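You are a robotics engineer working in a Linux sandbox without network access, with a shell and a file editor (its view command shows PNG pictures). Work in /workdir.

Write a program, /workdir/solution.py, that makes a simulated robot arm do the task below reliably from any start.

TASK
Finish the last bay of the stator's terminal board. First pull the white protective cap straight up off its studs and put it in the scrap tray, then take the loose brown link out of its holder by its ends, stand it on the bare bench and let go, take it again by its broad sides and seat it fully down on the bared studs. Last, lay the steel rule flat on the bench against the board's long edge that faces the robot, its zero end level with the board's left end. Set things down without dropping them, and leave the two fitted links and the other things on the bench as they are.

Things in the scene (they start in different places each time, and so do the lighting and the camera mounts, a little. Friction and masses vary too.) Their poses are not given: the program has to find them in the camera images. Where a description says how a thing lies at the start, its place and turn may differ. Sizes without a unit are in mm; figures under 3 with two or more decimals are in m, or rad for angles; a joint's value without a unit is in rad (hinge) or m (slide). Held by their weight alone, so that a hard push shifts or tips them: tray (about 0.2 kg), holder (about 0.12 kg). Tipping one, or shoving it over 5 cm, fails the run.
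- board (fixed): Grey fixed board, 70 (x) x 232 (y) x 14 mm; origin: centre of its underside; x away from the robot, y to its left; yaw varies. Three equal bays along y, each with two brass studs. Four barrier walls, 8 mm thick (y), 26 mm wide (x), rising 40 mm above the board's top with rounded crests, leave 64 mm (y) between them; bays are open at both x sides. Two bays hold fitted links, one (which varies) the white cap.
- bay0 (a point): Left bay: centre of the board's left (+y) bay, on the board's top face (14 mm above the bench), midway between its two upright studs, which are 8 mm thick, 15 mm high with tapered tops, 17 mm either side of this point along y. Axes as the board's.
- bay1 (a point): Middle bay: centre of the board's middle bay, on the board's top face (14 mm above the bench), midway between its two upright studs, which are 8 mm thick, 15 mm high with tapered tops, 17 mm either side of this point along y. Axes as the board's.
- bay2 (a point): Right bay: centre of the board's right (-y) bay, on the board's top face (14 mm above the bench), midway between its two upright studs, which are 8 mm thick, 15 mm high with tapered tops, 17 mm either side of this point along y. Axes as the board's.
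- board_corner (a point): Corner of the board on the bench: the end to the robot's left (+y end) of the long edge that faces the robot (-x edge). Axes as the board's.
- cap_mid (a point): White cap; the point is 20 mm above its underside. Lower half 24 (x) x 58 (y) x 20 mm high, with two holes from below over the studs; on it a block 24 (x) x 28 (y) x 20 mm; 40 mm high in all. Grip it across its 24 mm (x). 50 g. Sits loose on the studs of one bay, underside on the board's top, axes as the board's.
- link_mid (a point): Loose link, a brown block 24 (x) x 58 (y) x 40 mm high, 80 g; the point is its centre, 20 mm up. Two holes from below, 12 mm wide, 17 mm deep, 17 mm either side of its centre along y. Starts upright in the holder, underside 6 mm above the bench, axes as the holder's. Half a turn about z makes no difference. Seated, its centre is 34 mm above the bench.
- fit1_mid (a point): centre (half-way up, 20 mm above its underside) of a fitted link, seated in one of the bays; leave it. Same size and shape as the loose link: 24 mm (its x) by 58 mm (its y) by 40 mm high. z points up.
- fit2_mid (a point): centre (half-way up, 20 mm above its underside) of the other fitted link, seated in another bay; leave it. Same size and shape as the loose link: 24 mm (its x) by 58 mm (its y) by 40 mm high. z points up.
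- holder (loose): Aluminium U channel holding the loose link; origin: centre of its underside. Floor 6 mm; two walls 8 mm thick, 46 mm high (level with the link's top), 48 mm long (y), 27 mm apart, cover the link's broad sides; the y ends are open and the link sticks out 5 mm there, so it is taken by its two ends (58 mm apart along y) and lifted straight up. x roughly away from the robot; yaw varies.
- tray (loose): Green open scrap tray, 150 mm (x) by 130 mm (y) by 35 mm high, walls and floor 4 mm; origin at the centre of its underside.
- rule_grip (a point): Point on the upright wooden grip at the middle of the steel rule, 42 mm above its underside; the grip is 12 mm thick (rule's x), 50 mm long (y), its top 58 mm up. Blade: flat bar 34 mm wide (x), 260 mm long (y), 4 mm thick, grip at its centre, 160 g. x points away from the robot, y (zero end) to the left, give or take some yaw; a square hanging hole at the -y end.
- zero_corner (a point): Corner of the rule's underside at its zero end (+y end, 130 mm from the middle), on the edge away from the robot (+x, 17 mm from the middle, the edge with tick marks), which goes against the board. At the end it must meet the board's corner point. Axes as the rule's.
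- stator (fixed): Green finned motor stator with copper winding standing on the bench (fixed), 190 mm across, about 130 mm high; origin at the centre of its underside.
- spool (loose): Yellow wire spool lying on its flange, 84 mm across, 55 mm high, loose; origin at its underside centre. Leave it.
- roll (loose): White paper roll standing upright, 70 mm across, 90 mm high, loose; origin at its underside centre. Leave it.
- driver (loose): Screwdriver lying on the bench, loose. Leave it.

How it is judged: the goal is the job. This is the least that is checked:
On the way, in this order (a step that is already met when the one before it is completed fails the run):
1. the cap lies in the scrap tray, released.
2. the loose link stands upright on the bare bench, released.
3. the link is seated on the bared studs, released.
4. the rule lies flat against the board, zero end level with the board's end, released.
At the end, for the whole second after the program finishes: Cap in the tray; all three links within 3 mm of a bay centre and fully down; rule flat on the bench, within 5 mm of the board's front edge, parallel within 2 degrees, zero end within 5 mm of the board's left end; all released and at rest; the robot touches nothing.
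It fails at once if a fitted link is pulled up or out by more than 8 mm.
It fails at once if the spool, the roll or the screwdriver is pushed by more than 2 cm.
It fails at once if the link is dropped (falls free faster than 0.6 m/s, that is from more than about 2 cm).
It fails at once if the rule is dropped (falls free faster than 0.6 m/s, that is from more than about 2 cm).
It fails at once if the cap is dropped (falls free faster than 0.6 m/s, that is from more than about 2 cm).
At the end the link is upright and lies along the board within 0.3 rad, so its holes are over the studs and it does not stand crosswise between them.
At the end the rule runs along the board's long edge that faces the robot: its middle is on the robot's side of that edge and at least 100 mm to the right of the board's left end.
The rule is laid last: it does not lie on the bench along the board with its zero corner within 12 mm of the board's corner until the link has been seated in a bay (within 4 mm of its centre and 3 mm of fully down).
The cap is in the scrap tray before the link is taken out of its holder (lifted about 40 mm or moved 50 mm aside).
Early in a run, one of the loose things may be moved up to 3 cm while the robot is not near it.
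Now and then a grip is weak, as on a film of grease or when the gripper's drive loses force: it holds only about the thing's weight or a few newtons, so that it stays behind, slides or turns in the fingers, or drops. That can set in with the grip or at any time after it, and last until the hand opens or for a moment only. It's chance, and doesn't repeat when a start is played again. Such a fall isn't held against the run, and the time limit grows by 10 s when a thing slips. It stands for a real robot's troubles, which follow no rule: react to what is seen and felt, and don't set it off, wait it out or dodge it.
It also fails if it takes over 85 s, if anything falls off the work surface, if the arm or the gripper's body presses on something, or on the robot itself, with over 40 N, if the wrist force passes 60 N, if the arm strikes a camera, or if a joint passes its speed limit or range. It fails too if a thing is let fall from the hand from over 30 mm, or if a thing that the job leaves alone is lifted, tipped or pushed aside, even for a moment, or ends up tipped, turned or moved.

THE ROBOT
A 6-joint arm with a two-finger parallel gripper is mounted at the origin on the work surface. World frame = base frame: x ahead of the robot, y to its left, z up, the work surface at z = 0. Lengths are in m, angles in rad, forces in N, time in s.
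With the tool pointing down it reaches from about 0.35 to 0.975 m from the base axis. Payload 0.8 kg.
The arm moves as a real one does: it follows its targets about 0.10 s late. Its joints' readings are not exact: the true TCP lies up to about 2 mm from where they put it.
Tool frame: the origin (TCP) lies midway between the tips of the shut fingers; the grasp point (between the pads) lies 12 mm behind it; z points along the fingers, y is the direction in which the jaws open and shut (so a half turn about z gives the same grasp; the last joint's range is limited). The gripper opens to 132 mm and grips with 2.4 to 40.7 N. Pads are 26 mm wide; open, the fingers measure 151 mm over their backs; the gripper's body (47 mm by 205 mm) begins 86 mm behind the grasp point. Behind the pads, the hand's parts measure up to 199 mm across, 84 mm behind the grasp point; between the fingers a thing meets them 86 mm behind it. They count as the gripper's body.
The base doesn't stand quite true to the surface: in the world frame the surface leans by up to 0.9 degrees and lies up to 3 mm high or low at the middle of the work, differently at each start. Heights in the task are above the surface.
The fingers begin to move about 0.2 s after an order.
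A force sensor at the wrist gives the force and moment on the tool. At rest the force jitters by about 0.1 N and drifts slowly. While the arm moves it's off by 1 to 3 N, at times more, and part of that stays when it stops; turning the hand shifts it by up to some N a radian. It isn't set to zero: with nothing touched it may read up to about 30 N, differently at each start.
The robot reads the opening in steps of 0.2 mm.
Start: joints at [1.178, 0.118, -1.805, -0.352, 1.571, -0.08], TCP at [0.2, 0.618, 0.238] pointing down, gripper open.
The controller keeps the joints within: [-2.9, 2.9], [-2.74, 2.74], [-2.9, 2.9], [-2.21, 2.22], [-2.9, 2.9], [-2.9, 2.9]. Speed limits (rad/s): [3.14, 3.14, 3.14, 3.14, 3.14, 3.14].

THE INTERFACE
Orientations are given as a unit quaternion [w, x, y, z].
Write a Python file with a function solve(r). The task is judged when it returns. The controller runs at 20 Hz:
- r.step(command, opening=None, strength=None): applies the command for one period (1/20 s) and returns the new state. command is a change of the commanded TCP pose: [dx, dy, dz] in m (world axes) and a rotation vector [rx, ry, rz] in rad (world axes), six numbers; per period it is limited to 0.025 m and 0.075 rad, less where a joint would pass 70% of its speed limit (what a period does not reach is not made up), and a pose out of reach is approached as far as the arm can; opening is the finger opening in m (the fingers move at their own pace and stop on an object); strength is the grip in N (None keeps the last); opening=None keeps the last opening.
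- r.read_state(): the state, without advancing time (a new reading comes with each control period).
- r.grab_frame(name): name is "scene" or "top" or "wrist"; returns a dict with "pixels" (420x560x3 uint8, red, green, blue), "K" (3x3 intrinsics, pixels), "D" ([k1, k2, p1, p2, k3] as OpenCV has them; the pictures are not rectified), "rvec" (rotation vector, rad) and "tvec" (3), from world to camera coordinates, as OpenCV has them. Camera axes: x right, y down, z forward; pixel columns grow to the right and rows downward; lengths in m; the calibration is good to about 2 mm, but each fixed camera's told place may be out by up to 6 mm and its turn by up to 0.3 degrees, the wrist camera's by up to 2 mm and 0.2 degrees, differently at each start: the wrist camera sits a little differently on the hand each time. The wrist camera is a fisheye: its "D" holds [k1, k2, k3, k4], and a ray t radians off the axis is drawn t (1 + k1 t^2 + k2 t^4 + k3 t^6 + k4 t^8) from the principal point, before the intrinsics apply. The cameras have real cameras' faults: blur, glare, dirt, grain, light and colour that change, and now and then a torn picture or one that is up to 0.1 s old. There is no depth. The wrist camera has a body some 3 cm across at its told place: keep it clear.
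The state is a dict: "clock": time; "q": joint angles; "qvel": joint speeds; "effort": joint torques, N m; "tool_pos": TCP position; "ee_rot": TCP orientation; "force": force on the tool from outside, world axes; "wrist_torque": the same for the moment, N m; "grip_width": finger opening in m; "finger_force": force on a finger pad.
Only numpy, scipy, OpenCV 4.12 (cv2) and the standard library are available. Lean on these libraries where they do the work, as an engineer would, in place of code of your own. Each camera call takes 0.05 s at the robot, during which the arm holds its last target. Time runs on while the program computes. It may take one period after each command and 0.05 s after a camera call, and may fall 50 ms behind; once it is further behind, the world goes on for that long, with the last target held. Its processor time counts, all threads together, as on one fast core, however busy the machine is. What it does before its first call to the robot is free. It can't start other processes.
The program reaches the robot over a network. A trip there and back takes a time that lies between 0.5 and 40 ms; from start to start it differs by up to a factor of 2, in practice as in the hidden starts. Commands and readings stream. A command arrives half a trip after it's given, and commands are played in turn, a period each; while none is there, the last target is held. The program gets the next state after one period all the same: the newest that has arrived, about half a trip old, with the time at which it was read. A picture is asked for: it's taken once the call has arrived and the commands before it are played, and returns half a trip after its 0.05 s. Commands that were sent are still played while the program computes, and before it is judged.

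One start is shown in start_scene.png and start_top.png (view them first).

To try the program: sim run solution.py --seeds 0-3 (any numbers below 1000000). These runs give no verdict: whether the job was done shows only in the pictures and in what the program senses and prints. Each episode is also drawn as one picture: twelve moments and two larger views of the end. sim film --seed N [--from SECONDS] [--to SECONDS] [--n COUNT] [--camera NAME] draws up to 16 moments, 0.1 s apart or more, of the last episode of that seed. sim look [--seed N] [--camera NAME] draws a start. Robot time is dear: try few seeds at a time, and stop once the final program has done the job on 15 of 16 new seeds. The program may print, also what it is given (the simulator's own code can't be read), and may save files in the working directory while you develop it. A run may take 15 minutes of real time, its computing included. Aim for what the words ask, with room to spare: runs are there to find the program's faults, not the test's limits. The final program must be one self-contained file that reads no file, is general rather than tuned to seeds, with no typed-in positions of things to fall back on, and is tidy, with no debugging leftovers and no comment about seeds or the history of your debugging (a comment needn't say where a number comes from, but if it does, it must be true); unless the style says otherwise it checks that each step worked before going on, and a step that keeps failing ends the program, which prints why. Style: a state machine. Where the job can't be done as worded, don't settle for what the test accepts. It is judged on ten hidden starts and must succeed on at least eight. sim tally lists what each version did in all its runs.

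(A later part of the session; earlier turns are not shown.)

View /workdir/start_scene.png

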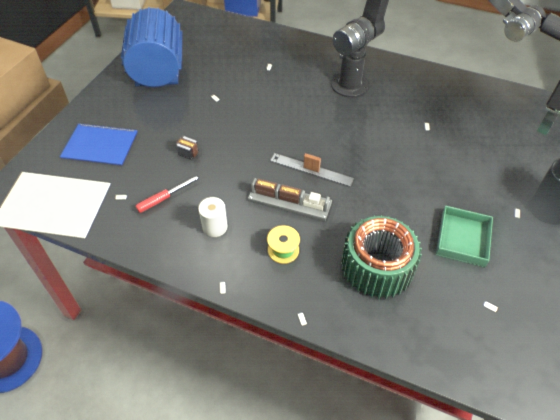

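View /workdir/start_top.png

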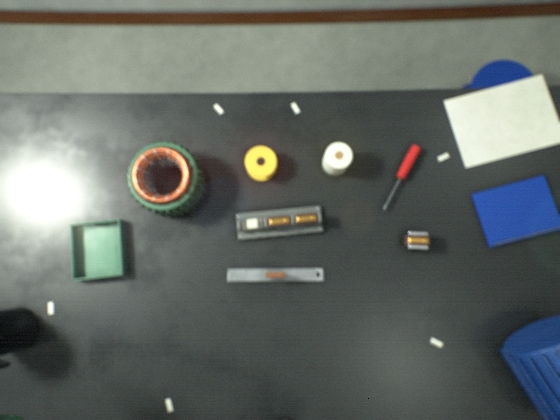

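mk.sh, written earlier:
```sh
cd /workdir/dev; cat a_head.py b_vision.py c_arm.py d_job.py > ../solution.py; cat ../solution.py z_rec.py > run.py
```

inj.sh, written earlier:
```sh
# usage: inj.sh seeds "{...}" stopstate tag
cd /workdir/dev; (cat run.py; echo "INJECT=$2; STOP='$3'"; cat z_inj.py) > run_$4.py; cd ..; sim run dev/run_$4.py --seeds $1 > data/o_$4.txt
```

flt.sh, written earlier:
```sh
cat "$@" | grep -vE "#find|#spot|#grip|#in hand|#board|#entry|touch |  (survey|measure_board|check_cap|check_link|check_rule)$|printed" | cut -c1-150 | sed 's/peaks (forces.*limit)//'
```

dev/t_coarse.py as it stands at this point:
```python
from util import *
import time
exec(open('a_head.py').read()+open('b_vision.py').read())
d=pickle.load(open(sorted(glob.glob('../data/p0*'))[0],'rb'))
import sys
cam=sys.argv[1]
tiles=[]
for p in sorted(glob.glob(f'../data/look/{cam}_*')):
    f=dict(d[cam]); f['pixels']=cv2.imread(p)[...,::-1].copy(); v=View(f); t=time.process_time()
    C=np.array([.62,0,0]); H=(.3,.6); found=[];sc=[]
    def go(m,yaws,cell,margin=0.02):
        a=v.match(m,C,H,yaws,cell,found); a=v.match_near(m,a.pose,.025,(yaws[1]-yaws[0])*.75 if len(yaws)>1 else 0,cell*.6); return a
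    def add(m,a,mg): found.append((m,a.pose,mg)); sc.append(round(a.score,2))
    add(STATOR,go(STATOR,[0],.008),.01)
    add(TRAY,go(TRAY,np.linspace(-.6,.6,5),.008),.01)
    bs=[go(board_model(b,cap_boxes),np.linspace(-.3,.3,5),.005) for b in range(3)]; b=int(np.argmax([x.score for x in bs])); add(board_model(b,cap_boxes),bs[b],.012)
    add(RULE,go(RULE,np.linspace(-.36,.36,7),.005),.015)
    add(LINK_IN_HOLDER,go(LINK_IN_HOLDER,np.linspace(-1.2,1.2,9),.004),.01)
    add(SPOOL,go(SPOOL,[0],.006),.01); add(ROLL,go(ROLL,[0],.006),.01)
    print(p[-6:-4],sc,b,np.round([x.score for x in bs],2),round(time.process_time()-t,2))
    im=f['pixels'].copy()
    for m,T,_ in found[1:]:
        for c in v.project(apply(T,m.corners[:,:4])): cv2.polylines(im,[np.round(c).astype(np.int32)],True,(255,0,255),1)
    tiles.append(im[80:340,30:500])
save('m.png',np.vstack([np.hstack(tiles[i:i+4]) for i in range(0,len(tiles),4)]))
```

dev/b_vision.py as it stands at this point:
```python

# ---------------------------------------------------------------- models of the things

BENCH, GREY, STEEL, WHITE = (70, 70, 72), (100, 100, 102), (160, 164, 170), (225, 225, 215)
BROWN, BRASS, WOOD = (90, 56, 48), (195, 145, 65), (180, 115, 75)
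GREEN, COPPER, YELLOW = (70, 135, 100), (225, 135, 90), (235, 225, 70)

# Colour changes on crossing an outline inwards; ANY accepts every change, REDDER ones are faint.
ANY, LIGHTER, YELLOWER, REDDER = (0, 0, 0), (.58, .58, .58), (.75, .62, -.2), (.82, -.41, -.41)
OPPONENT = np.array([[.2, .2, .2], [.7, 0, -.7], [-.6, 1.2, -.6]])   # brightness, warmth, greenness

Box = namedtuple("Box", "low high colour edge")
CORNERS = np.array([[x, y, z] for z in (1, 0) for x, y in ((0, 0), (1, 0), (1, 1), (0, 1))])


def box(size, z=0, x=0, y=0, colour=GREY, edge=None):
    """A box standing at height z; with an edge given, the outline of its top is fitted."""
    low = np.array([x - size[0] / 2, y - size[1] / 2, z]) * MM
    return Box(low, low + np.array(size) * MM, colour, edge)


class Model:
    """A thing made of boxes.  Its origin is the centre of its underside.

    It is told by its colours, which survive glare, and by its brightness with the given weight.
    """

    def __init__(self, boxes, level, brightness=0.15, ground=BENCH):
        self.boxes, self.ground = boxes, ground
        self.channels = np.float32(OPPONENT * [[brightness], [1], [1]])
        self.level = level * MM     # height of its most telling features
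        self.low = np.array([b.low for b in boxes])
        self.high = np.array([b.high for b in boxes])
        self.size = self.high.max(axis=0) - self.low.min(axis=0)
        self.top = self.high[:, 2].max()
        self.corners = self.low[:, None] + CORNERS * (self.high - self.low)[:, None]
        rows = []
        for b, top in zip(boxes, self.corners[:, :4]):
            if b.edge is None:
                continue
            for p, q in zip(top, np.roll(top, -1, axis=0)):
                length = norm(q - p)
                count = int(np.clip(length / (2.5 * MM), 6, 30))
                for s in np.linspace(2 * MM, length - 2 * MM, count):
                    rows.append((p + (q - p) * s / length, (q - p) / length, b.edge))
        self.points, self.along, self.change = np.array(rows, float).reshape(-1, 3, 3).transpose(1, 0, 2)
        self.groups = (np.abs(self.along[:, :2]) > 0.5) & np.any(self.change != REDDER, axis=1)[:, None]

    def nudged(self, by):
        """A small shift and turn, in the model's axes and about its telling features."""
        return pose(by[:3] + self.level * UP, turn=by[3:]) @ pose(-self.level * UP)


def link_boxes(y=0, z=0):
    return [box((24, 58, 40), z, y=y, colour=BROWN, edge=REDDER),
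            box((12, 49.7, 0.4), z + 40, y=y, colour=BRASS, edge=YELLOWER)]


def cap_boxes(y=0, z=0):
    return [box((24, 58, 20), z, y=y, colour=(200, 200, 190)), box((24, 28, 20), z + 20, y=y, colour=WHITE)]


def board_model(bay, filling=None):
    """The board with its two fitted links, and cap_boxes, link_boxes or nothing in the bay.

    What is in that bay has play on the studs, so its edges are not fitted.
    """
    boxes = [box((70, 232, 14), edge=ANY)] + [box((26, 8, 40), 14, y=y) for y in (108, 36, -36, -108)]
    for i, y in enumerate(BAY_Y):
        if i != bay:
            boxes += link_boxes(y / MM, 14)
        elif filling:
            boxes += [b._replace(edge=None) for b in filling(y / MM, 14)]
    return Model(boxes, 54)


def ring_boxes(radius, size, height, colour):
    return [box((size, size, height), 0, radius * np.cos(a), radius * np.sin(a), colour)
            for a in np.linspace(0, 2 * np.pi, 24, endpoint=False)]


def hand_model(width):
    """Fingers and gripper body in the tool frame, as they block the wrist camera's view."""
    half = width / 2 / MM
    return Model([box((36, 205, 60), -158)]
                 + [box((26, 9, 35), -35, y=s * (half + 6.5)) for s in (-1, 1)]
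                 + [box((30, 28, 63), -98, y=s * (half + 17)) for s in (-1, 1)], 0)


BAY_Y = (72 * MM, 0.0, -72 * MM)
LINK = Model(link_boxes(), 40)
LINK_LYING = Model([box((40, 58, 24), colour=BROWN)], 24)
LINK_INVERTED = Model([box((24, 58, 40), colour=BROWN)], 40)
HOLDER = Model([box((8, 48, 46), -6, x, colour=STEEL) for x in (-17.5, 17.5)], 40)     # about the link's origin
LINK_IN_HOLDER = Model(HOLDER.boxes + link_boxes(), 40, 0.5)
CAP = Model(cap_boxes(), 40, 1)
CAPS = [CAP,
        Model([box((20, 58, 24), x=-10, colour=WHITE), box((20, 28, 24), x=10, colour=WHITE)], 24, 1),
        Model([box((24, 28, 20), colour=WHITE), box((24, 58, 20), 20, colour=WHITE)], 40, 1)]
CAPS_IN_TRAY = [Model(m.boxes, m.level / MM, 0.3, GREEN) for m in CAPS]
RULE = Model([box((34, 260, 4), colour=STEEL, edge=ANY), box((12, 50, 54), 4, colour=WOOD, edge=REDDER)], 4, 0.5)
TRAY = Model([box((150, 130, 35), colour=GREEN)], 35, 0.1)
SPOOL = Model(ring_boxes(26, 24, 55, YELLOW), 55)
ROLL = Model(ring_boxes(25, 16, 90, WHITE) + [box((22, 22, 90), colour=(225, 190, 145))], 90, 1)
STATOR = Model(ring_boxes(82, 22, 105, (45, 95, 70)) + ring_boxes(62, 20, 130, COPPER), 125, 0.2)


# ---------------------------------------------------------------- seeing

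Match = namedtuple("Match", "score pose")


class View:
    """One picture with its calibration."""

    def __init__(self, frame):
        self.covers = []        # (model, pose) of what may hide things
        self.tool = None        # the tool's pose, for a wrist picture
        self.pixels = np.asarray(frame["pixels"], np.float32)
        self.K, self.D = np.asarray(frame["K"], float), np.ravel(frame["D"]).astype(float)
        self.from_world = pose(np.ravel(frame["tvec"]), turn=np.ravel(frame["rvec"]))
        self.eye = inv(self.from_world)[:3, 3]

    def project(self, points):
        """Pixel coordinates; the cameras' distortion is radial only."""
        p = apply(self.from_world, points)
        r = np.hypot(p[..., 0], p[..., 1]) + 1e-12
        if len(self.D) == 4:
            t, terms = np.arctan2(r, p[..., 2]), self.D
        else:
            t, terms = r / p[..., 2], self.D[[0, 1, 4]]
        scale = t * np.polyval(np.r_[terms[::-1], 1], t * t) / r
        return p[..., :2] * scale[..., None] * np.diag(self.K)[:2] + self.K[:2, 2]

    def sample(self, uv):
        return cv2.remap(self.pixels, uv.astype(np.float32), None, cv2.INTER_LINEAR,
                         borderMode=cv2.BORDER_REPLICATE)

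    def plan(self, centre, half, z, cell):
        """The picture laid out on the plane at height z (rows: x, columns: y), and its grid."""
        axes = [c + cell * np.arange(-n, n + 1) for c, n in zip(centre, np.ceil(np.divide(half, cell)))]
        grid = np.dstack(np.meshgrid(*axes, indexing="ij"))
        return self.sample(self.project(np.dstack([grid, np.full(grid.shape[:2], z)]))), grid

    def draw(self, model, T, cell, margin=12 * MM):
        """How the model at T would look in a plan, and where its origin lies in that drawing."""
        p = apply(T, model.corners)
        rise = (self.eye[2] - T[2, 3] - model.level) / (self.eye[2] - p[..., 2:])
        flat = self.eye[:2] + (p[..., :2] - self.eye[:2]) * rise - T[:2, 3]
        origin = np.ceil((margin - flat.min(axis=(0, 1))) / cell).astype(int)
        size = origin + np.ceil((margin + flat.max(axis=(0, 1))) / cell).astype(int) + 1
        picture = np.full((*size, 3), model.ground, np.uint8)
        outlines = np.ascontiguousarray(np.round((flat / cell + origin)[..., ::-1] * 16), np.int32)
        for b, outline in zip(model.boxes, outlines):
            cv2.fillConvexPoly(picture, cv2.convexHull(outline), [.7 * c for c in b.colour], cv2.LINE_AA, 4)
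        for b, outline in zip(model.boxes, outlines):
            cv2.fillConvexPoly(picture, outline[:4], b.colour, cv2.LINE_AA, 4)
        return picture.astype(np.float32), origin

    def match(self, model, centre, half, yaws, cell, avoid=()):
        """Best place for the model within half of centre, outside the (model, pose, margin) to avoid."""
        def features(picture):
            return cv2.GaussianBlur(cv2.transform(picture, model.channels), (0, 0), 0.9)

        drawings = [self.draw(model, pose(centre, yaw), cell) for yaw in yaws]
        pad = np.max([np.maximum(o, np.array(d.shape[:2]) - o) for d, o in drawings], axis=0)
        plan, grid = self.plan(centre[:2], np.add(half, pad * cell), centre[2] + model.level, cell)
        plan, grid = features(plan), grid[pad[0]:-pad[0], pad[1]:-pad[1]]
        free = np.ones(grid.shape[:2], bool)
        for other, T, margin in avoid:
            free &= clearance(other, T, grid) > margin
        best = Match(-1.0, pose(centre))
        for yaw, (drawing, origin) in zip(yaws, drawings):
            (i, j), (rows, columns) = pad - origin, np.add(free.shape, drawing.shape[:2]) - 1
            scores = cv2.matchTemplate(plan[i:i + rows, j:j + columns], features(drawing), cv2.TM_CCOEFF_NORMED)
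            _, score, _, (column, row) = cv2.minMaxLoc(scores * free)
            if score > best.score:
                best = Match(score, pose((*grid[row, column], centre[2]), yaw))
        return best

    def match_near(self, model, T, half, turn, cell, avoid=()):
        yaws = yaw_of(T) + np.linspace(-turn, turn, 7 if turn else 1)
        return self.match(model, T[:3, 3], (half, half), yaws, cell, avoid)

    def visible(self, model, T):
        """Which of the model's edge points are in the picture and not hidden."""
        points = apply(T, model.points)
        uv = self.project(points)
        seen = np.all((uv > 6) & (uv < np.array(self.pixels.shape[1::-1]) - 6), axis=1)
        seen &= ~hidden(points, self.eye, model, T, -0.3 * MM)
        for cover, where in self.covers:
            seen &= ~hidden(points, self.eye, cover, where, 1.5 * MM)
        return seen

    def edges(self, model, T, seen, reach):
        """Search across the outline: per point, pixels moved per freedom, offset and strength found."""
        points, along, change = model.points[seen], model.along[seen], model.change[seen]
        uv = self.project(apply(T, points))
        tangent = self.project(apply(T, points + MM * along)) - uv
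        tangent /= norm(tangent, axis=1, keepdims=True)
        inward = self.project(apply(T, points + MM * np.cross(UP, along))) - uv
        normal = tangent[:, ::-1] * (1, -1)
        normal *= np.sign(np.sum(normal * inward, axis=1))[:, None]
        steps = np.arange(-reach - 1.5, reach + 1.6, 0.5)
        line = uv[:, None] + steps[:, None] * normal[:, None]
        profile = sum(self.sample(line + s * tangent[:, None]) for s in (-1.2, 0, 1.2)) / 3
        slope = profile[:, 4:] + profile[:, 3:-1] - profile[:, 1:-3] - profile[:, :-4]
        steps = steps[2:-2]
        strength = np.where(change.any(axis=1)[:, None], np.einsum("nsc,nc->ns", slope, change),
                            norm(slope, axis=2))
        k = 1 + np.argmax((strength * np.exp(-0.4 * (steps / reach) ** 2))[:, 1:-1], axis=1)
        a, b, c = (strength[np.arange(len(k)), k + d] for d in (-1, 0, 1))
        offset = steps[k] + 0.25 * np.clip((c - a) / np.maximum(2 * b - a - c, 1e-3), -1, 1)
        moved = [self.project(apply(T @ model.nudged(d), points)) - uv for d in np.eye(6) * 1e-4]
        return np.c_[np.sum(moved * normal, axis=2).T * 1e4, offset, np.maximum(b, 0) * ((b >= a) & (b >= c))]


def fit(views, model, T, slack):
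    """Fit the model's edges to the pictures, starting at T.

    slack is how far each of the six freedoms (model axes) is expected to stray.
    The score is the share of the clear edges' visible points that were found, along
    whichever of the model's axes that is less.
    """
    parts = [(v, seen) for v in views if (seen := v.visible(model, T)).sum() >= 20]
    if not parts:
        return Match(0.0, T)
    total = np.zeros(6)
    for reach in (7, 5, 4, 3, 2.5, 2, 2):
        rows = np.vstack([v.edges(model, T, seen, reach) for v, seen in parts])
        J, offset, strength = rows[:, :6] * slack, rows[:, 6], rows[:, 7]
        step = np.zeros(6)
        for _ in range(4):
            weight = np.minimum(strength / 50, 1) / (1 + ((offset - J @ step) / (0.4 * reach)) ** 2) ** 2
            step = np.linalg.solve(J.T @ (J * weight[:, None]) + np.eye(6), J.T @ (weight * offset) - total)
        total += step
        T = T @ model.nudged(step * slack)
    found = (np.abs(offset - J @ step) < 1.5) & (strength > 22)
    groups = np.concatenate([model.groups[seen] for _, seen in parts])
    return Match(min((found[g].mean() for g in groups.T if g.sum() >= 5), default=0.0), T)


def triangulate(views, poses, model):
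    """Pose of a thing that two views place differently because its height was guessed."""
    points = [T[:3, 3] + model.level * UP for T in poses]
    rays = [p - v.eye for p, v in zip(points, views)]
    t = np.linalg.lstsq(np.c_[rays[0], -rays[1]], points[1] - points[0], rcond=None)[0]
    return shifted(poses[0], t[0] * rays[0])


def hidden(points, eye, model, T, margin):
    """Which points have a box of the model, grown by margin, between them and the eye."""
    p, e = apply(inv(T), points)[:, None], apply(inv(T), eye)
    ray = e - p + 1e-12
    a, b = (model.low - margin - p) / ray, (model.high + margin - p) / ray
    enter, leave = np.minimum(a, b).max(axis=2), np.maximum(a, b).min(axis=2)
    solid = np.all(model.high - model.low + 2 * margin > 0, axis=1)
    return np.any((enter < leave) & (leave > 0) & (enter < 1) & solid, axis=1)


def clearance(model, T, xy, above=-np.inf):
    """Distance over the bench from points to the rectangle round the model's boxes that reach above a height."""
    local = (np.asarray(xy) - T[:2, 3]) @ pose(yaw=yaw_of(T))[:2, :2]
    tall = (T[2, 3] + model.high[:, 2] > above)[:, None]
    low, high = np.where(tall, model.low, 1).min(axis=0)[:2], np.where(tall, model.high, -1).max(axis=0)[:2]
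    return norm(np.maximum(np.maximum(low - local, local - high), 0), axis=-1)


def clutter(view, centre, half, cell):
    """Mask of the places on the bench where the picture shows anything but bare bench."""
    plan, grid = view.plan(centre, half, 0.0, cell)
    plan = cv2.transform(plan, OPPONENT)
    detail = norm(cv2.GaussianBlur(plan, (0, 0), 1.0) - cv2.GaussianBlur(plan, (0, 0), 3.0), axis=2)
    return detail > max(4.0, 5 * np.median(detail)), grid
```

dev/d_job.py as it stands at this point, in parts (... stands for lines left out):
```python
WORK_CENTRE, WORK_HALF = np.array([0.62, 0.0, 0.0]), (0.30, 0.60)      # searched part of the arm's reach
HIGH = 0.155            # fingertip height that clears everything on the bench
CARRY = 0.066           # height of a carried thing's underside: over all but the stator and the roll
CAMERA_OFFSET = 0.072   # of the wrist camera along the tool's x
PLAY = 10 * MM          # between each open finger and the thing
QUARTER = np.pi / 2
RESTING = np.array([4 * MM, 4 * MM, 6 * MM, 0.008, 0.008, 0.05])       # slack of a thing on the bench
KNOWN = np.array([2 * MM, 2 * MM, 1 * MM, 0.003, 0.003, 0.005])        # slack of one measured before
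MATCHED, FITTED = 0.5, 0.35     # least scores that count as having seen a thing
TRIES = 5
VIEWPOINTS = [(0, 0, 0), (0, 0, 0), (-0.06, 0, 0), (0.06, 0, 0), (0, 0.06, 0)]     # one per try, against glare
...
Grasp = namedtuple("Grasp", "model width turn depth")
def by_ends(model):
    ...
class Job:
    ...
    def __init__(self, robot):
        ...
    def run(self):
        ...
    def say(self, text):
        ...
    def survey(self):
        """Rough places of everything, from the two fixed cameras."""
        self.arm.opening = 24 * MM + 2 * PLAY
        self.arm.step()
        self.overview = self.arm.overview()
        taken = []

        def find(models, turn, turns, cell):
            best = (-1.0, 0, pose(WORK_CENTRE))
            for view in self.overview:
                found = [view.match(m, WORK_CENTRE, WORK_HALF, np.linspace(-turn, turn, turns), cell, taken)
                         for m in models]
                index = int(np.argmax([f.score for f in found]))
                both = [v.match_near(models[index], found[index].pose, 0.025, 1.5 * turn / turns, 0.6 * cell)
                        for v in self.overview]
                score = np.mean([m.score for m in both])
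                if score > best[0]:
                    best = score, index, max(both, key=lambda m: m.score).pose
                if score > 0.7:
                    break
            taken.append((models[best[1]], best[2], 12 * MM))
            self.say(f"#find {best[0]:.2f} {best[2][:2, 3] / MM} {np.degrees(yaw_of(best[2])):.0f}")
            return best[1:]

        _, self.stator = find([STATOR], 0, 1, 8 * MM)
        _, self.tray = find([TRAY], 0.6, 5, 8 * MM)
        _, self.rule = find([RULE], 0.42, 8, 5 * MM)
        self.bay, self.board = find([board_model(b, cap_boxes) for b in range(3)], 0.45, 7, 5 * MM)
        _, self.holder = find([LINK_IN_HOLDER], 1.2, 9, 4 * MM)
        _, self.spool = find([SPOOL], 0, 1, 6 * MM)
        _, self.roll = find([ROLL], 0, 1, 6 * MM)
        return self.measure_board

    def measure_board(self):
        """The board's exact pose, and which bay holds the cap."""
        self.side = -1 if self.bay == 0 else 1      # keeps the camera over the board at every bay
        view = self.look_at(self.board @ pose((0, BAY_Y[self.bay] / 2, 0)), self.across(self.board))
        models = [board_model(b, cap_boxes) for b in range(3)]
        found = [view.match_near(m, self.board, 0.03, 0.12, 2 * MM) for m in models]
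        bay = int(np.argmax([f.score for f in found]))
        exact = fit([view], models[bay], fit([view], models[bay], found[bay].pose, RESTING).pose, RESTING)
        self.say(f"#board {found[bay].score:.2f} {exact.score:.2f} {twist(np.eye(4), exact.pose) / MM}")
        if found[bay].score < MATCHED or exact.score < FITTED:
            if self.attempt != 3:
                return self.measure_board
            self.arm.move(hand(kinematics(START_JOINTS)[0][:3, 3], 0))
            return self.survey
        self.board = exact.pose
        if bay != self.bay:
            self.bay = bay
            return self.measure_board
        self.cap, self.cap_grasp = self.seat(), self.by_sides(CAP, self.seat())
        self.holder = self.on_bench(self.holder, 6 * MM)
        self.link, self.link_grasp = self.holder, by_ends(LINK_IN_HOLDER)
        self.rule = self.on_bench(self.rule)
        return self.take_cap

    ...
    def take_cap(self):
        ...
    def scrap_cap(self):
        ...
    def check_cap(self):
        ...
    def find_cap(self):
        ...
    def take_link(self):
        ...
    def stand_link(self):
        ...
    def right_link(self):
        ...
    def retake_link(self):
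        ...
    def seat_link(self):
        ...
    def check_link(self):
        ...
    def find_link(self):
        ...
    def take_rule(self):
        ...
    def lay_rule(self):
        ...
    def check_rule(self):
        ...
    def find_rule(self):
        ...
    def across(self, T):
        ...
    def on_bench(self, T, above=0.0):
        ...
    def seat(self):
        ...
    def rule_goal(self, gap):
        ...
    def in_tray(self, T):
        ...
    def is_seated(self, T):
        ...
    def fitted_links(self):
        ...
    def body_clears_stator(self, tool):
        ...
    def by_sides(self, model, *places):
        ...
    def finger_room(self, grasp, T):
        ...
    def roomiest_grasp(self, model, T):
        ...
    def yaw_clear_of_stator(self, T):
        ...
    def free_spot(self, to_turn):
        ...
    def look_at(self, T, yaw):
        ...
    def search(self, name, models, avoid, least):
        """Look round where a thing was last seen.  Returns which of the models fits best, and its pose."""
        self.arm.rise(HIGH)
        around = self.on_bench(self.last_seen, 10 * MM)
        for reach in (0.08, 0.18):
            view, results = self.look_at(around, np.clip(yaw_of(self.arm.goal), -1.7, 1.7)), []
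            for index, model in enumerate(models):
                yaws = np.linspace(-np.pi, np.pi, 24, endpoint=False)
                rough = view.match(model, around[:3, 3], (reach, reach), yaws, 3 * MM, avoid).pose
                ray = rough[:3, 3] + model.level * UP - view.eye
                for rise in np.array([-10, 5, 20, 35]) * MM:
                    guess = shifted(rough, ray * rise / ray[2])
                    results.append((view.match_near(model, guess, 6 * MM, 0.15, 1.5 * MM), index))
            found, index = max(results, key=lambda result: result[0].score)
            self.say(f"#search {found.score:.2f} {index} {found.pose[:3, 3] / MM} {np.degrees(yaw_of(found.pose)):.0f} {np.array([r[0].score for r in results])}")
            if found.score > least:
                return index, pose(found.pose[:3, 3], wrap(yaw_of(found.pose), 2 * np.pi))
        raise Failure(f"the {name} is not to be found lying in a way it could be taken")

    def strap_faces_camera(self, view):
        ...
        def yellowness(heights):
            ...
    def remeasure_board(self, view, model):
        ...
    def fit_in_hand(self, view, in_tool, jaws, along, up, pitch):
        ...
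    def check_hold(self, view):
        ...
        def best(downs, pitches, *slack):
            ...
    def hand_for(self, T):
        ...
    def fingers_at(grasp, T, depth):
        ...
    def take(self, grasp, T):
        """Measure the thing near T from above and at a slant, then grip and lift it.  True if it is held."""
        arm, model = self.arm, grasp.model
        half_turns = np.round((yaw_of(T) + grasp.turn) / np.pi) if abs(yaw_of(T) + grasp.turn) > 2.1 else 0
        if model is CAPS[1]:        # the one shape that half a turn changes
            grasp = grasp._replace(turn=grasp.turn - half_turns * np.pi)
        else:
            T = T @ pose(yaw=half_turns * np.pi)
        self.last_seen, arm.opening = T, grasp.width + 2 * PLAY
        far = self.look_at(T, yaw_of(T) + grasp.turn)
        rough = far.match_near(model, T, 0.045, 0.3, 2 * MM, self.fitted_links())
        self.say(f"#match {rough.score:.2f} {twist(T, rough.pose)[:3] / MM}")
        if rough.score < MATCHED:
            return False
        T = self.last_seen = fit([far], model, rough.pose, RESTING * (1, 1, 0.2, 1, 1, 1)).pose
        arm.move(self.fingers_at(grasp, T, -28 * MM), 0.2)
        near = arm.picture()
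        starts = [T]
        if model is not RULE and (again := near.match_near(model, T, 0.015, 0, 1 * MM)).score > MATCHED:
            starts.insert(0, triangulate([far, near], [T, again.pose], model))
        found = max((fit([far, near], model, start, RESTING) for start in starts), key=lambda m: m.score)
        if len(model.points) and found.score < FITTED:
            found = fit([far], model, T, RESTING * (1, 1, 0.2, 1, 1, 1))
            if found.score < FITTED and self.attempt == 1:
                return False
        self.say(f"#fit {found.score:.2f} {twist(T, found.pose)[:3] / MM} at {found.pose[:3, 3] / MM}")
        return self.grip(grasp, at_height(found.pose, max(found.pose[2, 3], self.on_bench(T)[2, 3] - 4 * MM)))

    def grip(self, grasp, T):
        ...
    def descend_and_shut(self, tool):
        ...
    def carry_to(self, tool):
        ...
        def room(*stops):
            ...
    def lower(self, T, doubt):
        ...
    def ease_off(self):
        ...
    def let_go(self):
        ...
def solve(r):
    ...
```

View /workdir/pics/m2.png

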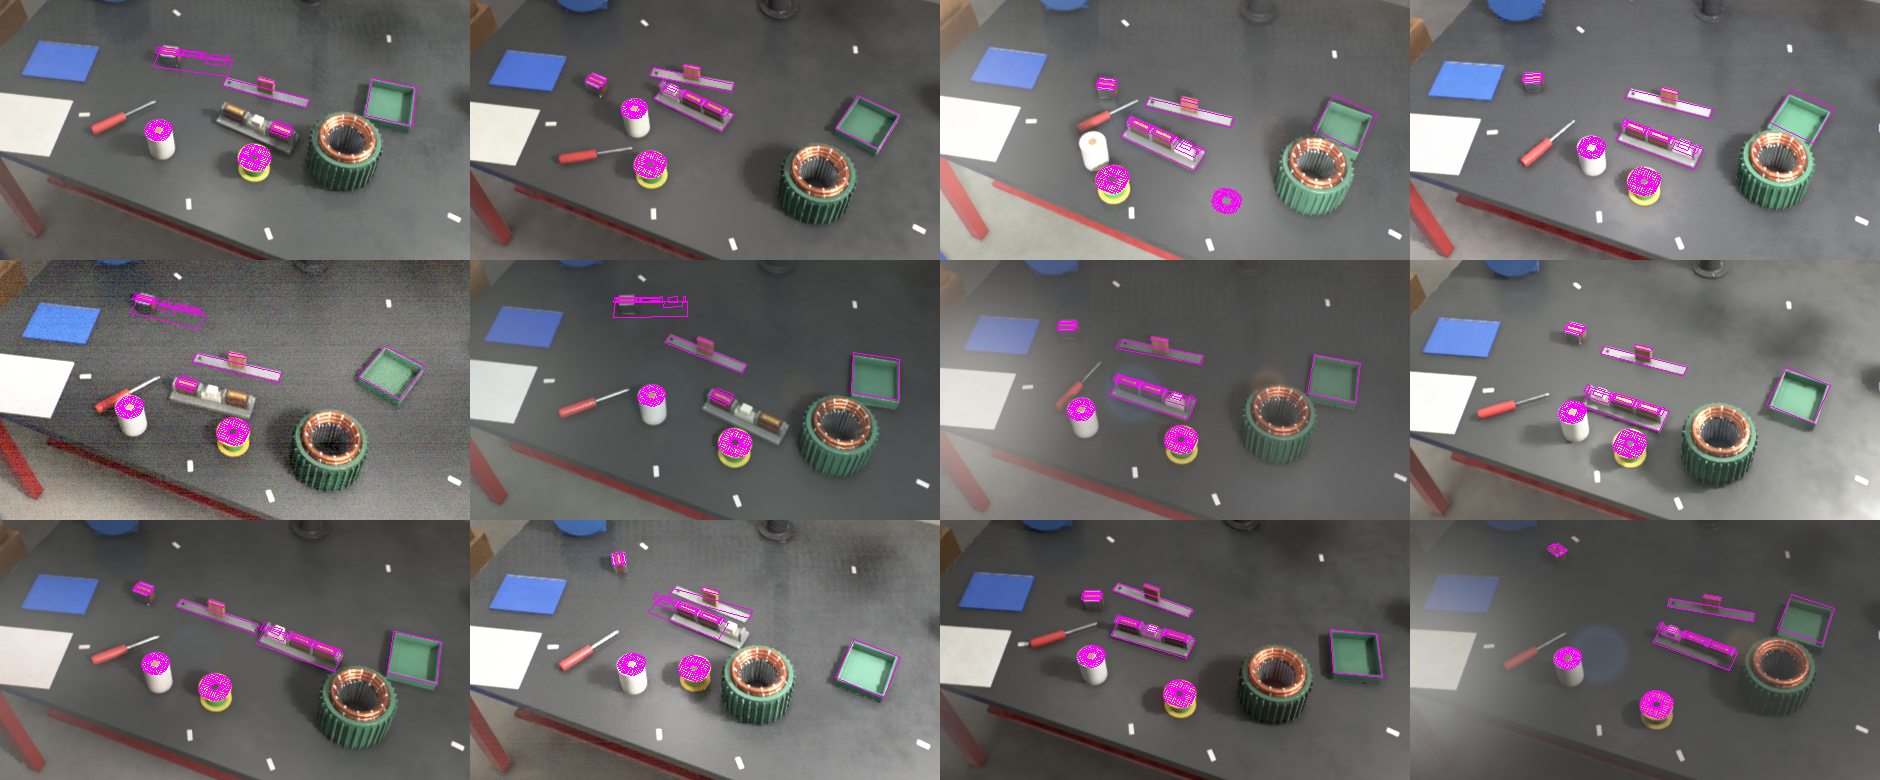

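```bash
cd /workdir/dev; python3 - <<'E'
s=open('b_vision.py').read()
s=s.replace("def board_model(bay, filling=None):","def board_model(bay, filling=None, brightness=0.15):").replace("return Model(boxes, 54)","return Model(boxes, 54, brightness)")
open('b_vision.py','w').write(s)
s=open('d_job.py').read()
def rep(a,b,new):
    global s
    i=s.index(a); j=s.index(b,i+1); s=s[:i]+new+s[j:]
def sub(a,b):
    global s
    assert a in s,a
    s=s.replace(a,b)
sub("find([board_model(b, cap_boxes) for","find([board_model(b, cap_boxes, 1) for")
rep("        models = [board_model(b, cap_boxes) for","        self.say(f\"#board {found","""        found = []
        for model in (board_model(b, cap_boxes) for b in range(3)):
            rough = view.match(model, self.board[:3, 3], (0.03, 0.09), yaw_of(self.board) + np.linspace(-0.1, 0.1, 5), 2 * MM)
            found.append((rough, fit([view], model, fit([view], model, rough.pose, RESTING).pose, RESTING)))
        bay = int(np.argmax([rough.score + exact.score for rough, exact in found]))
        rough, exact = found[bay]
""")
sub("""#board {found[bay].score:.2f} {exact.score:.2f}""","""#board {np.array([(a.score, b.score) for a, b in found]).ravel()}""")
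sub("if found[bay].score < MATCHED or","if rough.score < MATCHED or")
sub("""        if rough.score < MATCHED:
            return False
        T = self.last_seen = fit([far], model, rough.pose, RESTING * (1, 1, 0.2, 1, 1, 1)).pose
""","""        first = fit([far], model, rough.pose, RESTING * (1, 1, 0.2, 1, 1, 1))
        if max(rough.score, first.score) < MATCHED:
            return False
        T = self.last_seen = first.pose
""")
sub("""            found = fit([far], model, T, RESTING * (1, 1, 0.2, 1, 1, 1))
""","""            found = first
""")
sub(" {np.array([r[0].score for r in results])}"," {np.array([r[0].score for r in results]).reshape(-1, 4).max(1)}")
open('d_job.py','w').write(s)
s=open('t_coarse.py').read()
s=s.replace("bs=[go(board_model(b,cap_boxes)","add(RULE,go(RULE,np.linspace(-.36,.36,7),.005),.015); bs=[go(board_model(b,cap_boxes,1)").replace("    add(RULE,go(RULE,np.linspace(-.36,.36,7),.005),.015)\n","")
open('t_coarse.py','w').write(s)
E
sh mk.sh; python3 t_coarse.py scene | cut -c1-70;  python3 t_coarse.py top | cut -c1-70 | sed -n '2p;9p'
sh inj.sh 22 "{'take_link':1.4}" take_rule a; sh inj.sh 25 "{'take_cap':1.1,'retake_link':2.0}" take_rule d; sh flt.sh ../data/o_[ad].txt
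```

```text
10 [0.69, 0.79, 0.84, 0.62, 0.88, 0.94, 0.86] 1 [0.55 0.62 0.45] 0.39
11 [0.72, 0.91, 0.8, 0.65, 0.91, 0.94, 0.85] 2 [0.54 0.42 0.65] 0.27
12 [0.62, 0.66, 0.79, 0.84, 0.89, 0.91, 0.72] 0 [0.84 0.69 0.53] 0.26
13 [0.63, 0.71, 0.81, 0.78, 0.87, 0.87, 0.82] 0 [0.78 0.58 0.48] 0.25
14 [0.69, 0.94, 0.76, 0.65, 0.83, 0.93, 0.74] 1 [0.55 0.65 0.49] 0.25
15 [0.67, 0.8, 0.82, 0.56, 0.9, 0.95, 0.88] 1 [0.51 0.56 0.45] 0.27
16 [0.66, 0.84, 0.76, 0.75, 0.88, 0.94, 0.82] 0 [0.75 0.6  0.43] 0.28
17 [0.67, 0.86, 0.76, 0.56, 0.86, 0.89, 0.83] 2 [0.48 0.45 0.56] 0.26
18 [0.67, 0.88, 0.8, 0.78, 0.9, 0.94, 0.86] 2 [0.53 0.61 0.78] 0.27
19 [0.68, 0.91, 0.64, 0.58, 0.92, 0.93, 0.81] 0 [0.58 0.33 0.4 ] 0.27
20 [0.75, 0.91, 0.81, 0.76, 0.87, 0.94, 0.83] 1 [0.54 0.76 0.61] 0.27
21 [0.66, 0.68, 0.82, 0.77, 0.88, 0.88, 0.85] 2 [0.44 0.61 0.77] 0.27
11 [0.6, 0.56, 0.38, 0.54, 0.77, 0.67, 0.64] 2 [0.5  0.41 0.54] 0.28
18 [0.71, 0.83, 0.74, 0.64, 0.85, 0.53, 0.89] 2 [0.54 0.47 0.64] 0.28
seed 22: ran (54.1 s, 0.81 s of it while the program computed)
  : {'wrist_N': 6.37, 'joint_speed': 0.46}
      3.7 s  take_cap
      8.3 s  scrap_cap
      8.3 s  #detour
     12.9 s  #tray 0.62 [-4.    8.   -4.72]
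     16.8 s  #cap in tray 0.84
     16.8 s  take_link
     20.5 s  #match 0.95 [2. 4. 0.]
     21.8 s  #fit 0.79 [0.07 0.55 2.73] at [ 510.89 -320.97    5.28]
     24.5 s  stand_link
    INJECT 24.8 [ 507.97 -318.62   74.36]
     25.2 s    it slipped out of the fingers
     25.9 s  find_link
     27.9 s  #search 0.98 0 [ 451.88 -275.12   -3.41] -18 [0.98 0.6  0.75]
     27.9 s  take_link
     29.4 s  #match 0.98 [0. 0. 0.]
     30.7 s  #fit 0.91 [0.11 0.41 2.63] at [ 451.97 -274.01   -0.36]
     34.0 s  stand_link
     35.3 s  #hold 0.92 [ 0.01 -0.    0.24  0.   -0.07 -0.02]
     38.8 s  retake_link
     40.7 s  #match 0.97 [ 2. -2.  0.]
     41.9 s  #fit 0.75 [-0.28  0.   -1.32] at [ 344.95 -295.06   -0.99]
     44.8 s  seat_link
     47.3 s  #hold 0.42 [ 0.01 -0.03  0.81  0.01 -0.03 -0.85]
     47.3 s  #hold 0.84 0.84 [-0.   -0.02  0.15  0.01 -0.21 -0.53]
     50.8 s  #seated [ 1.94  0.01 -0.59]
     51.3 s  #eased [ 0.31  0.07 -0.61]
     52.7 s  #link 0.67 [-0.43  0.48 -0.09]
    Stopped: test over.
    dips []
    END 52.8 data/run_224053302.pkl
seed 22 drawn, picture: /workdir/pics/film_24_22.png
1 run
seed 25: stopped at 105.01 s: out of time (105.01 s, 1.64 s of it while the program computed)
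  : {'wrist_N': 6.42, 'joint_speed': 0.46}
      4.0 s  take_cap
      8.7 s  scrap_cap
      8.7 s  #detour
    INJECT 8.7417 [ 677.83 -141.65   77.04]
      9.2 s    it slipped out of the fingers
      9.7 s  find_cap
     11.8 s  #search 0.96 1 [ 601.92 -143.43   -1.55] 174 [0.82 0.96 0.75]
     11.8 s  take_cap
     13.9 s  #match 0.94 [0. 2. 0.]
     15.2 s  #fit 0.00 [ 0.02 -0.01  2.9 ] at [ 601.94 -141.44    1.36]
     18.2 s  scrap_cap
     21.2 s  #tray 0.59 [ 0.    4.   -0.99]
     24.7 s  #cap in tray 0.87
     24.7 s  take_link
     28.1 s  #match 0.95 [2. 0. 0.]
     29.3 s  #fit 0.79 [0.03 0.21 1.07] at [ 482.26 -260.66    8.52]
     31.7 s    it slipped out of the fingers
     32.4 s  find_link
     34.3 s  #search 0.98 0 [ 483.05 -253.13    1.14] -18 [0.98 0.6  0.73]
     34.3 s  take_link
     35.2 s  #match 0.98 [0. 0. 0.]
     36.5 s  #fit 0.88 [-0.12 -0.35  6.81] at [ 483.21 -253.03    8.3 ]
     39.6 s  stand_link
     41.0 s  #hold 0.89 [ 0.    0.05  0.4  -0.06  0.07  3.19]
     44.7 s  retake_link
     46.5 s  #match 0.98 [ 2. -2.  0.]
     47.9 s  #fit 0.92 [-0.32  0.09 -0.04] at [ 566.1  -362.21    1.02]
     50.8 s  seat_link
    INJECT 51.575 [ 617.   -261.15   79.52]
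     52.0 s    it slipped out of the fingers
     52.5 s  find_link
     54.9 s  #search 0.88 1 [ 581.95 -138.67   -1.63] 15 [0.62 0.88 0.8 ]
     54.9 s  take_link
     57.0 s  #match 0.90 [0. 0. 0.]
     58.5 s  #fit 0.00 [-0.3   0.01  1.49] at [ 581.65 -138.65   -0.13]
     61.5 s  stand_link
     63.5 s  #hold 0.00 [-0.  0. -0.  0.  0.  0.]
     63.5 s  #hold 0.00 0.00 [-0.  0. -0.  0.  0.  0.]
     67.2 s  right_link
     67.4 s  #strap 45.4 15.0
     78.2 s  retake_link
     80.1 s  #match 0.98 [0. 0. 0.]
     81.3 s  #fit 0.79 [ 0.11  0.28 -3.71] at [ 449.79 -436.17    3.3 ]
     84.2 s    it slipped out of the fingers
     84.7 s  find_link
     86.8 s  #search 0.97 0 [ 449.39 -433.34    2.27] -135 [0.97 0.53 0.67]
     86.8 s  retake_link
     87.5 s  #match 0.97 [0. 0. 0.]
     88.9 s  #fit 0.92 [-0.06  0.64  0.06] at [ 449.24 -432.93    2.65]
     92.1 s  seat_link
     95.0 s  #hold 0.50 [-0.01  0.17 -0.15 -0.01 -0.11 -1.71]
     95.0 s  #hold 0.50 0.89 [ -1.25   0.18   0.24   0.   -33.86  -2.18]
     95.0 s    it has shifted or turned in the fingers
     95.0 s  stand_link
     98.0 s  #hold 0.97 [-0.    0.08 -0.23 -0.11  0.11  3.44]
    101.7 s  retake_link
seed 25 drawn, picture: /workdir/pics/film_25_25.png
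1 run
```

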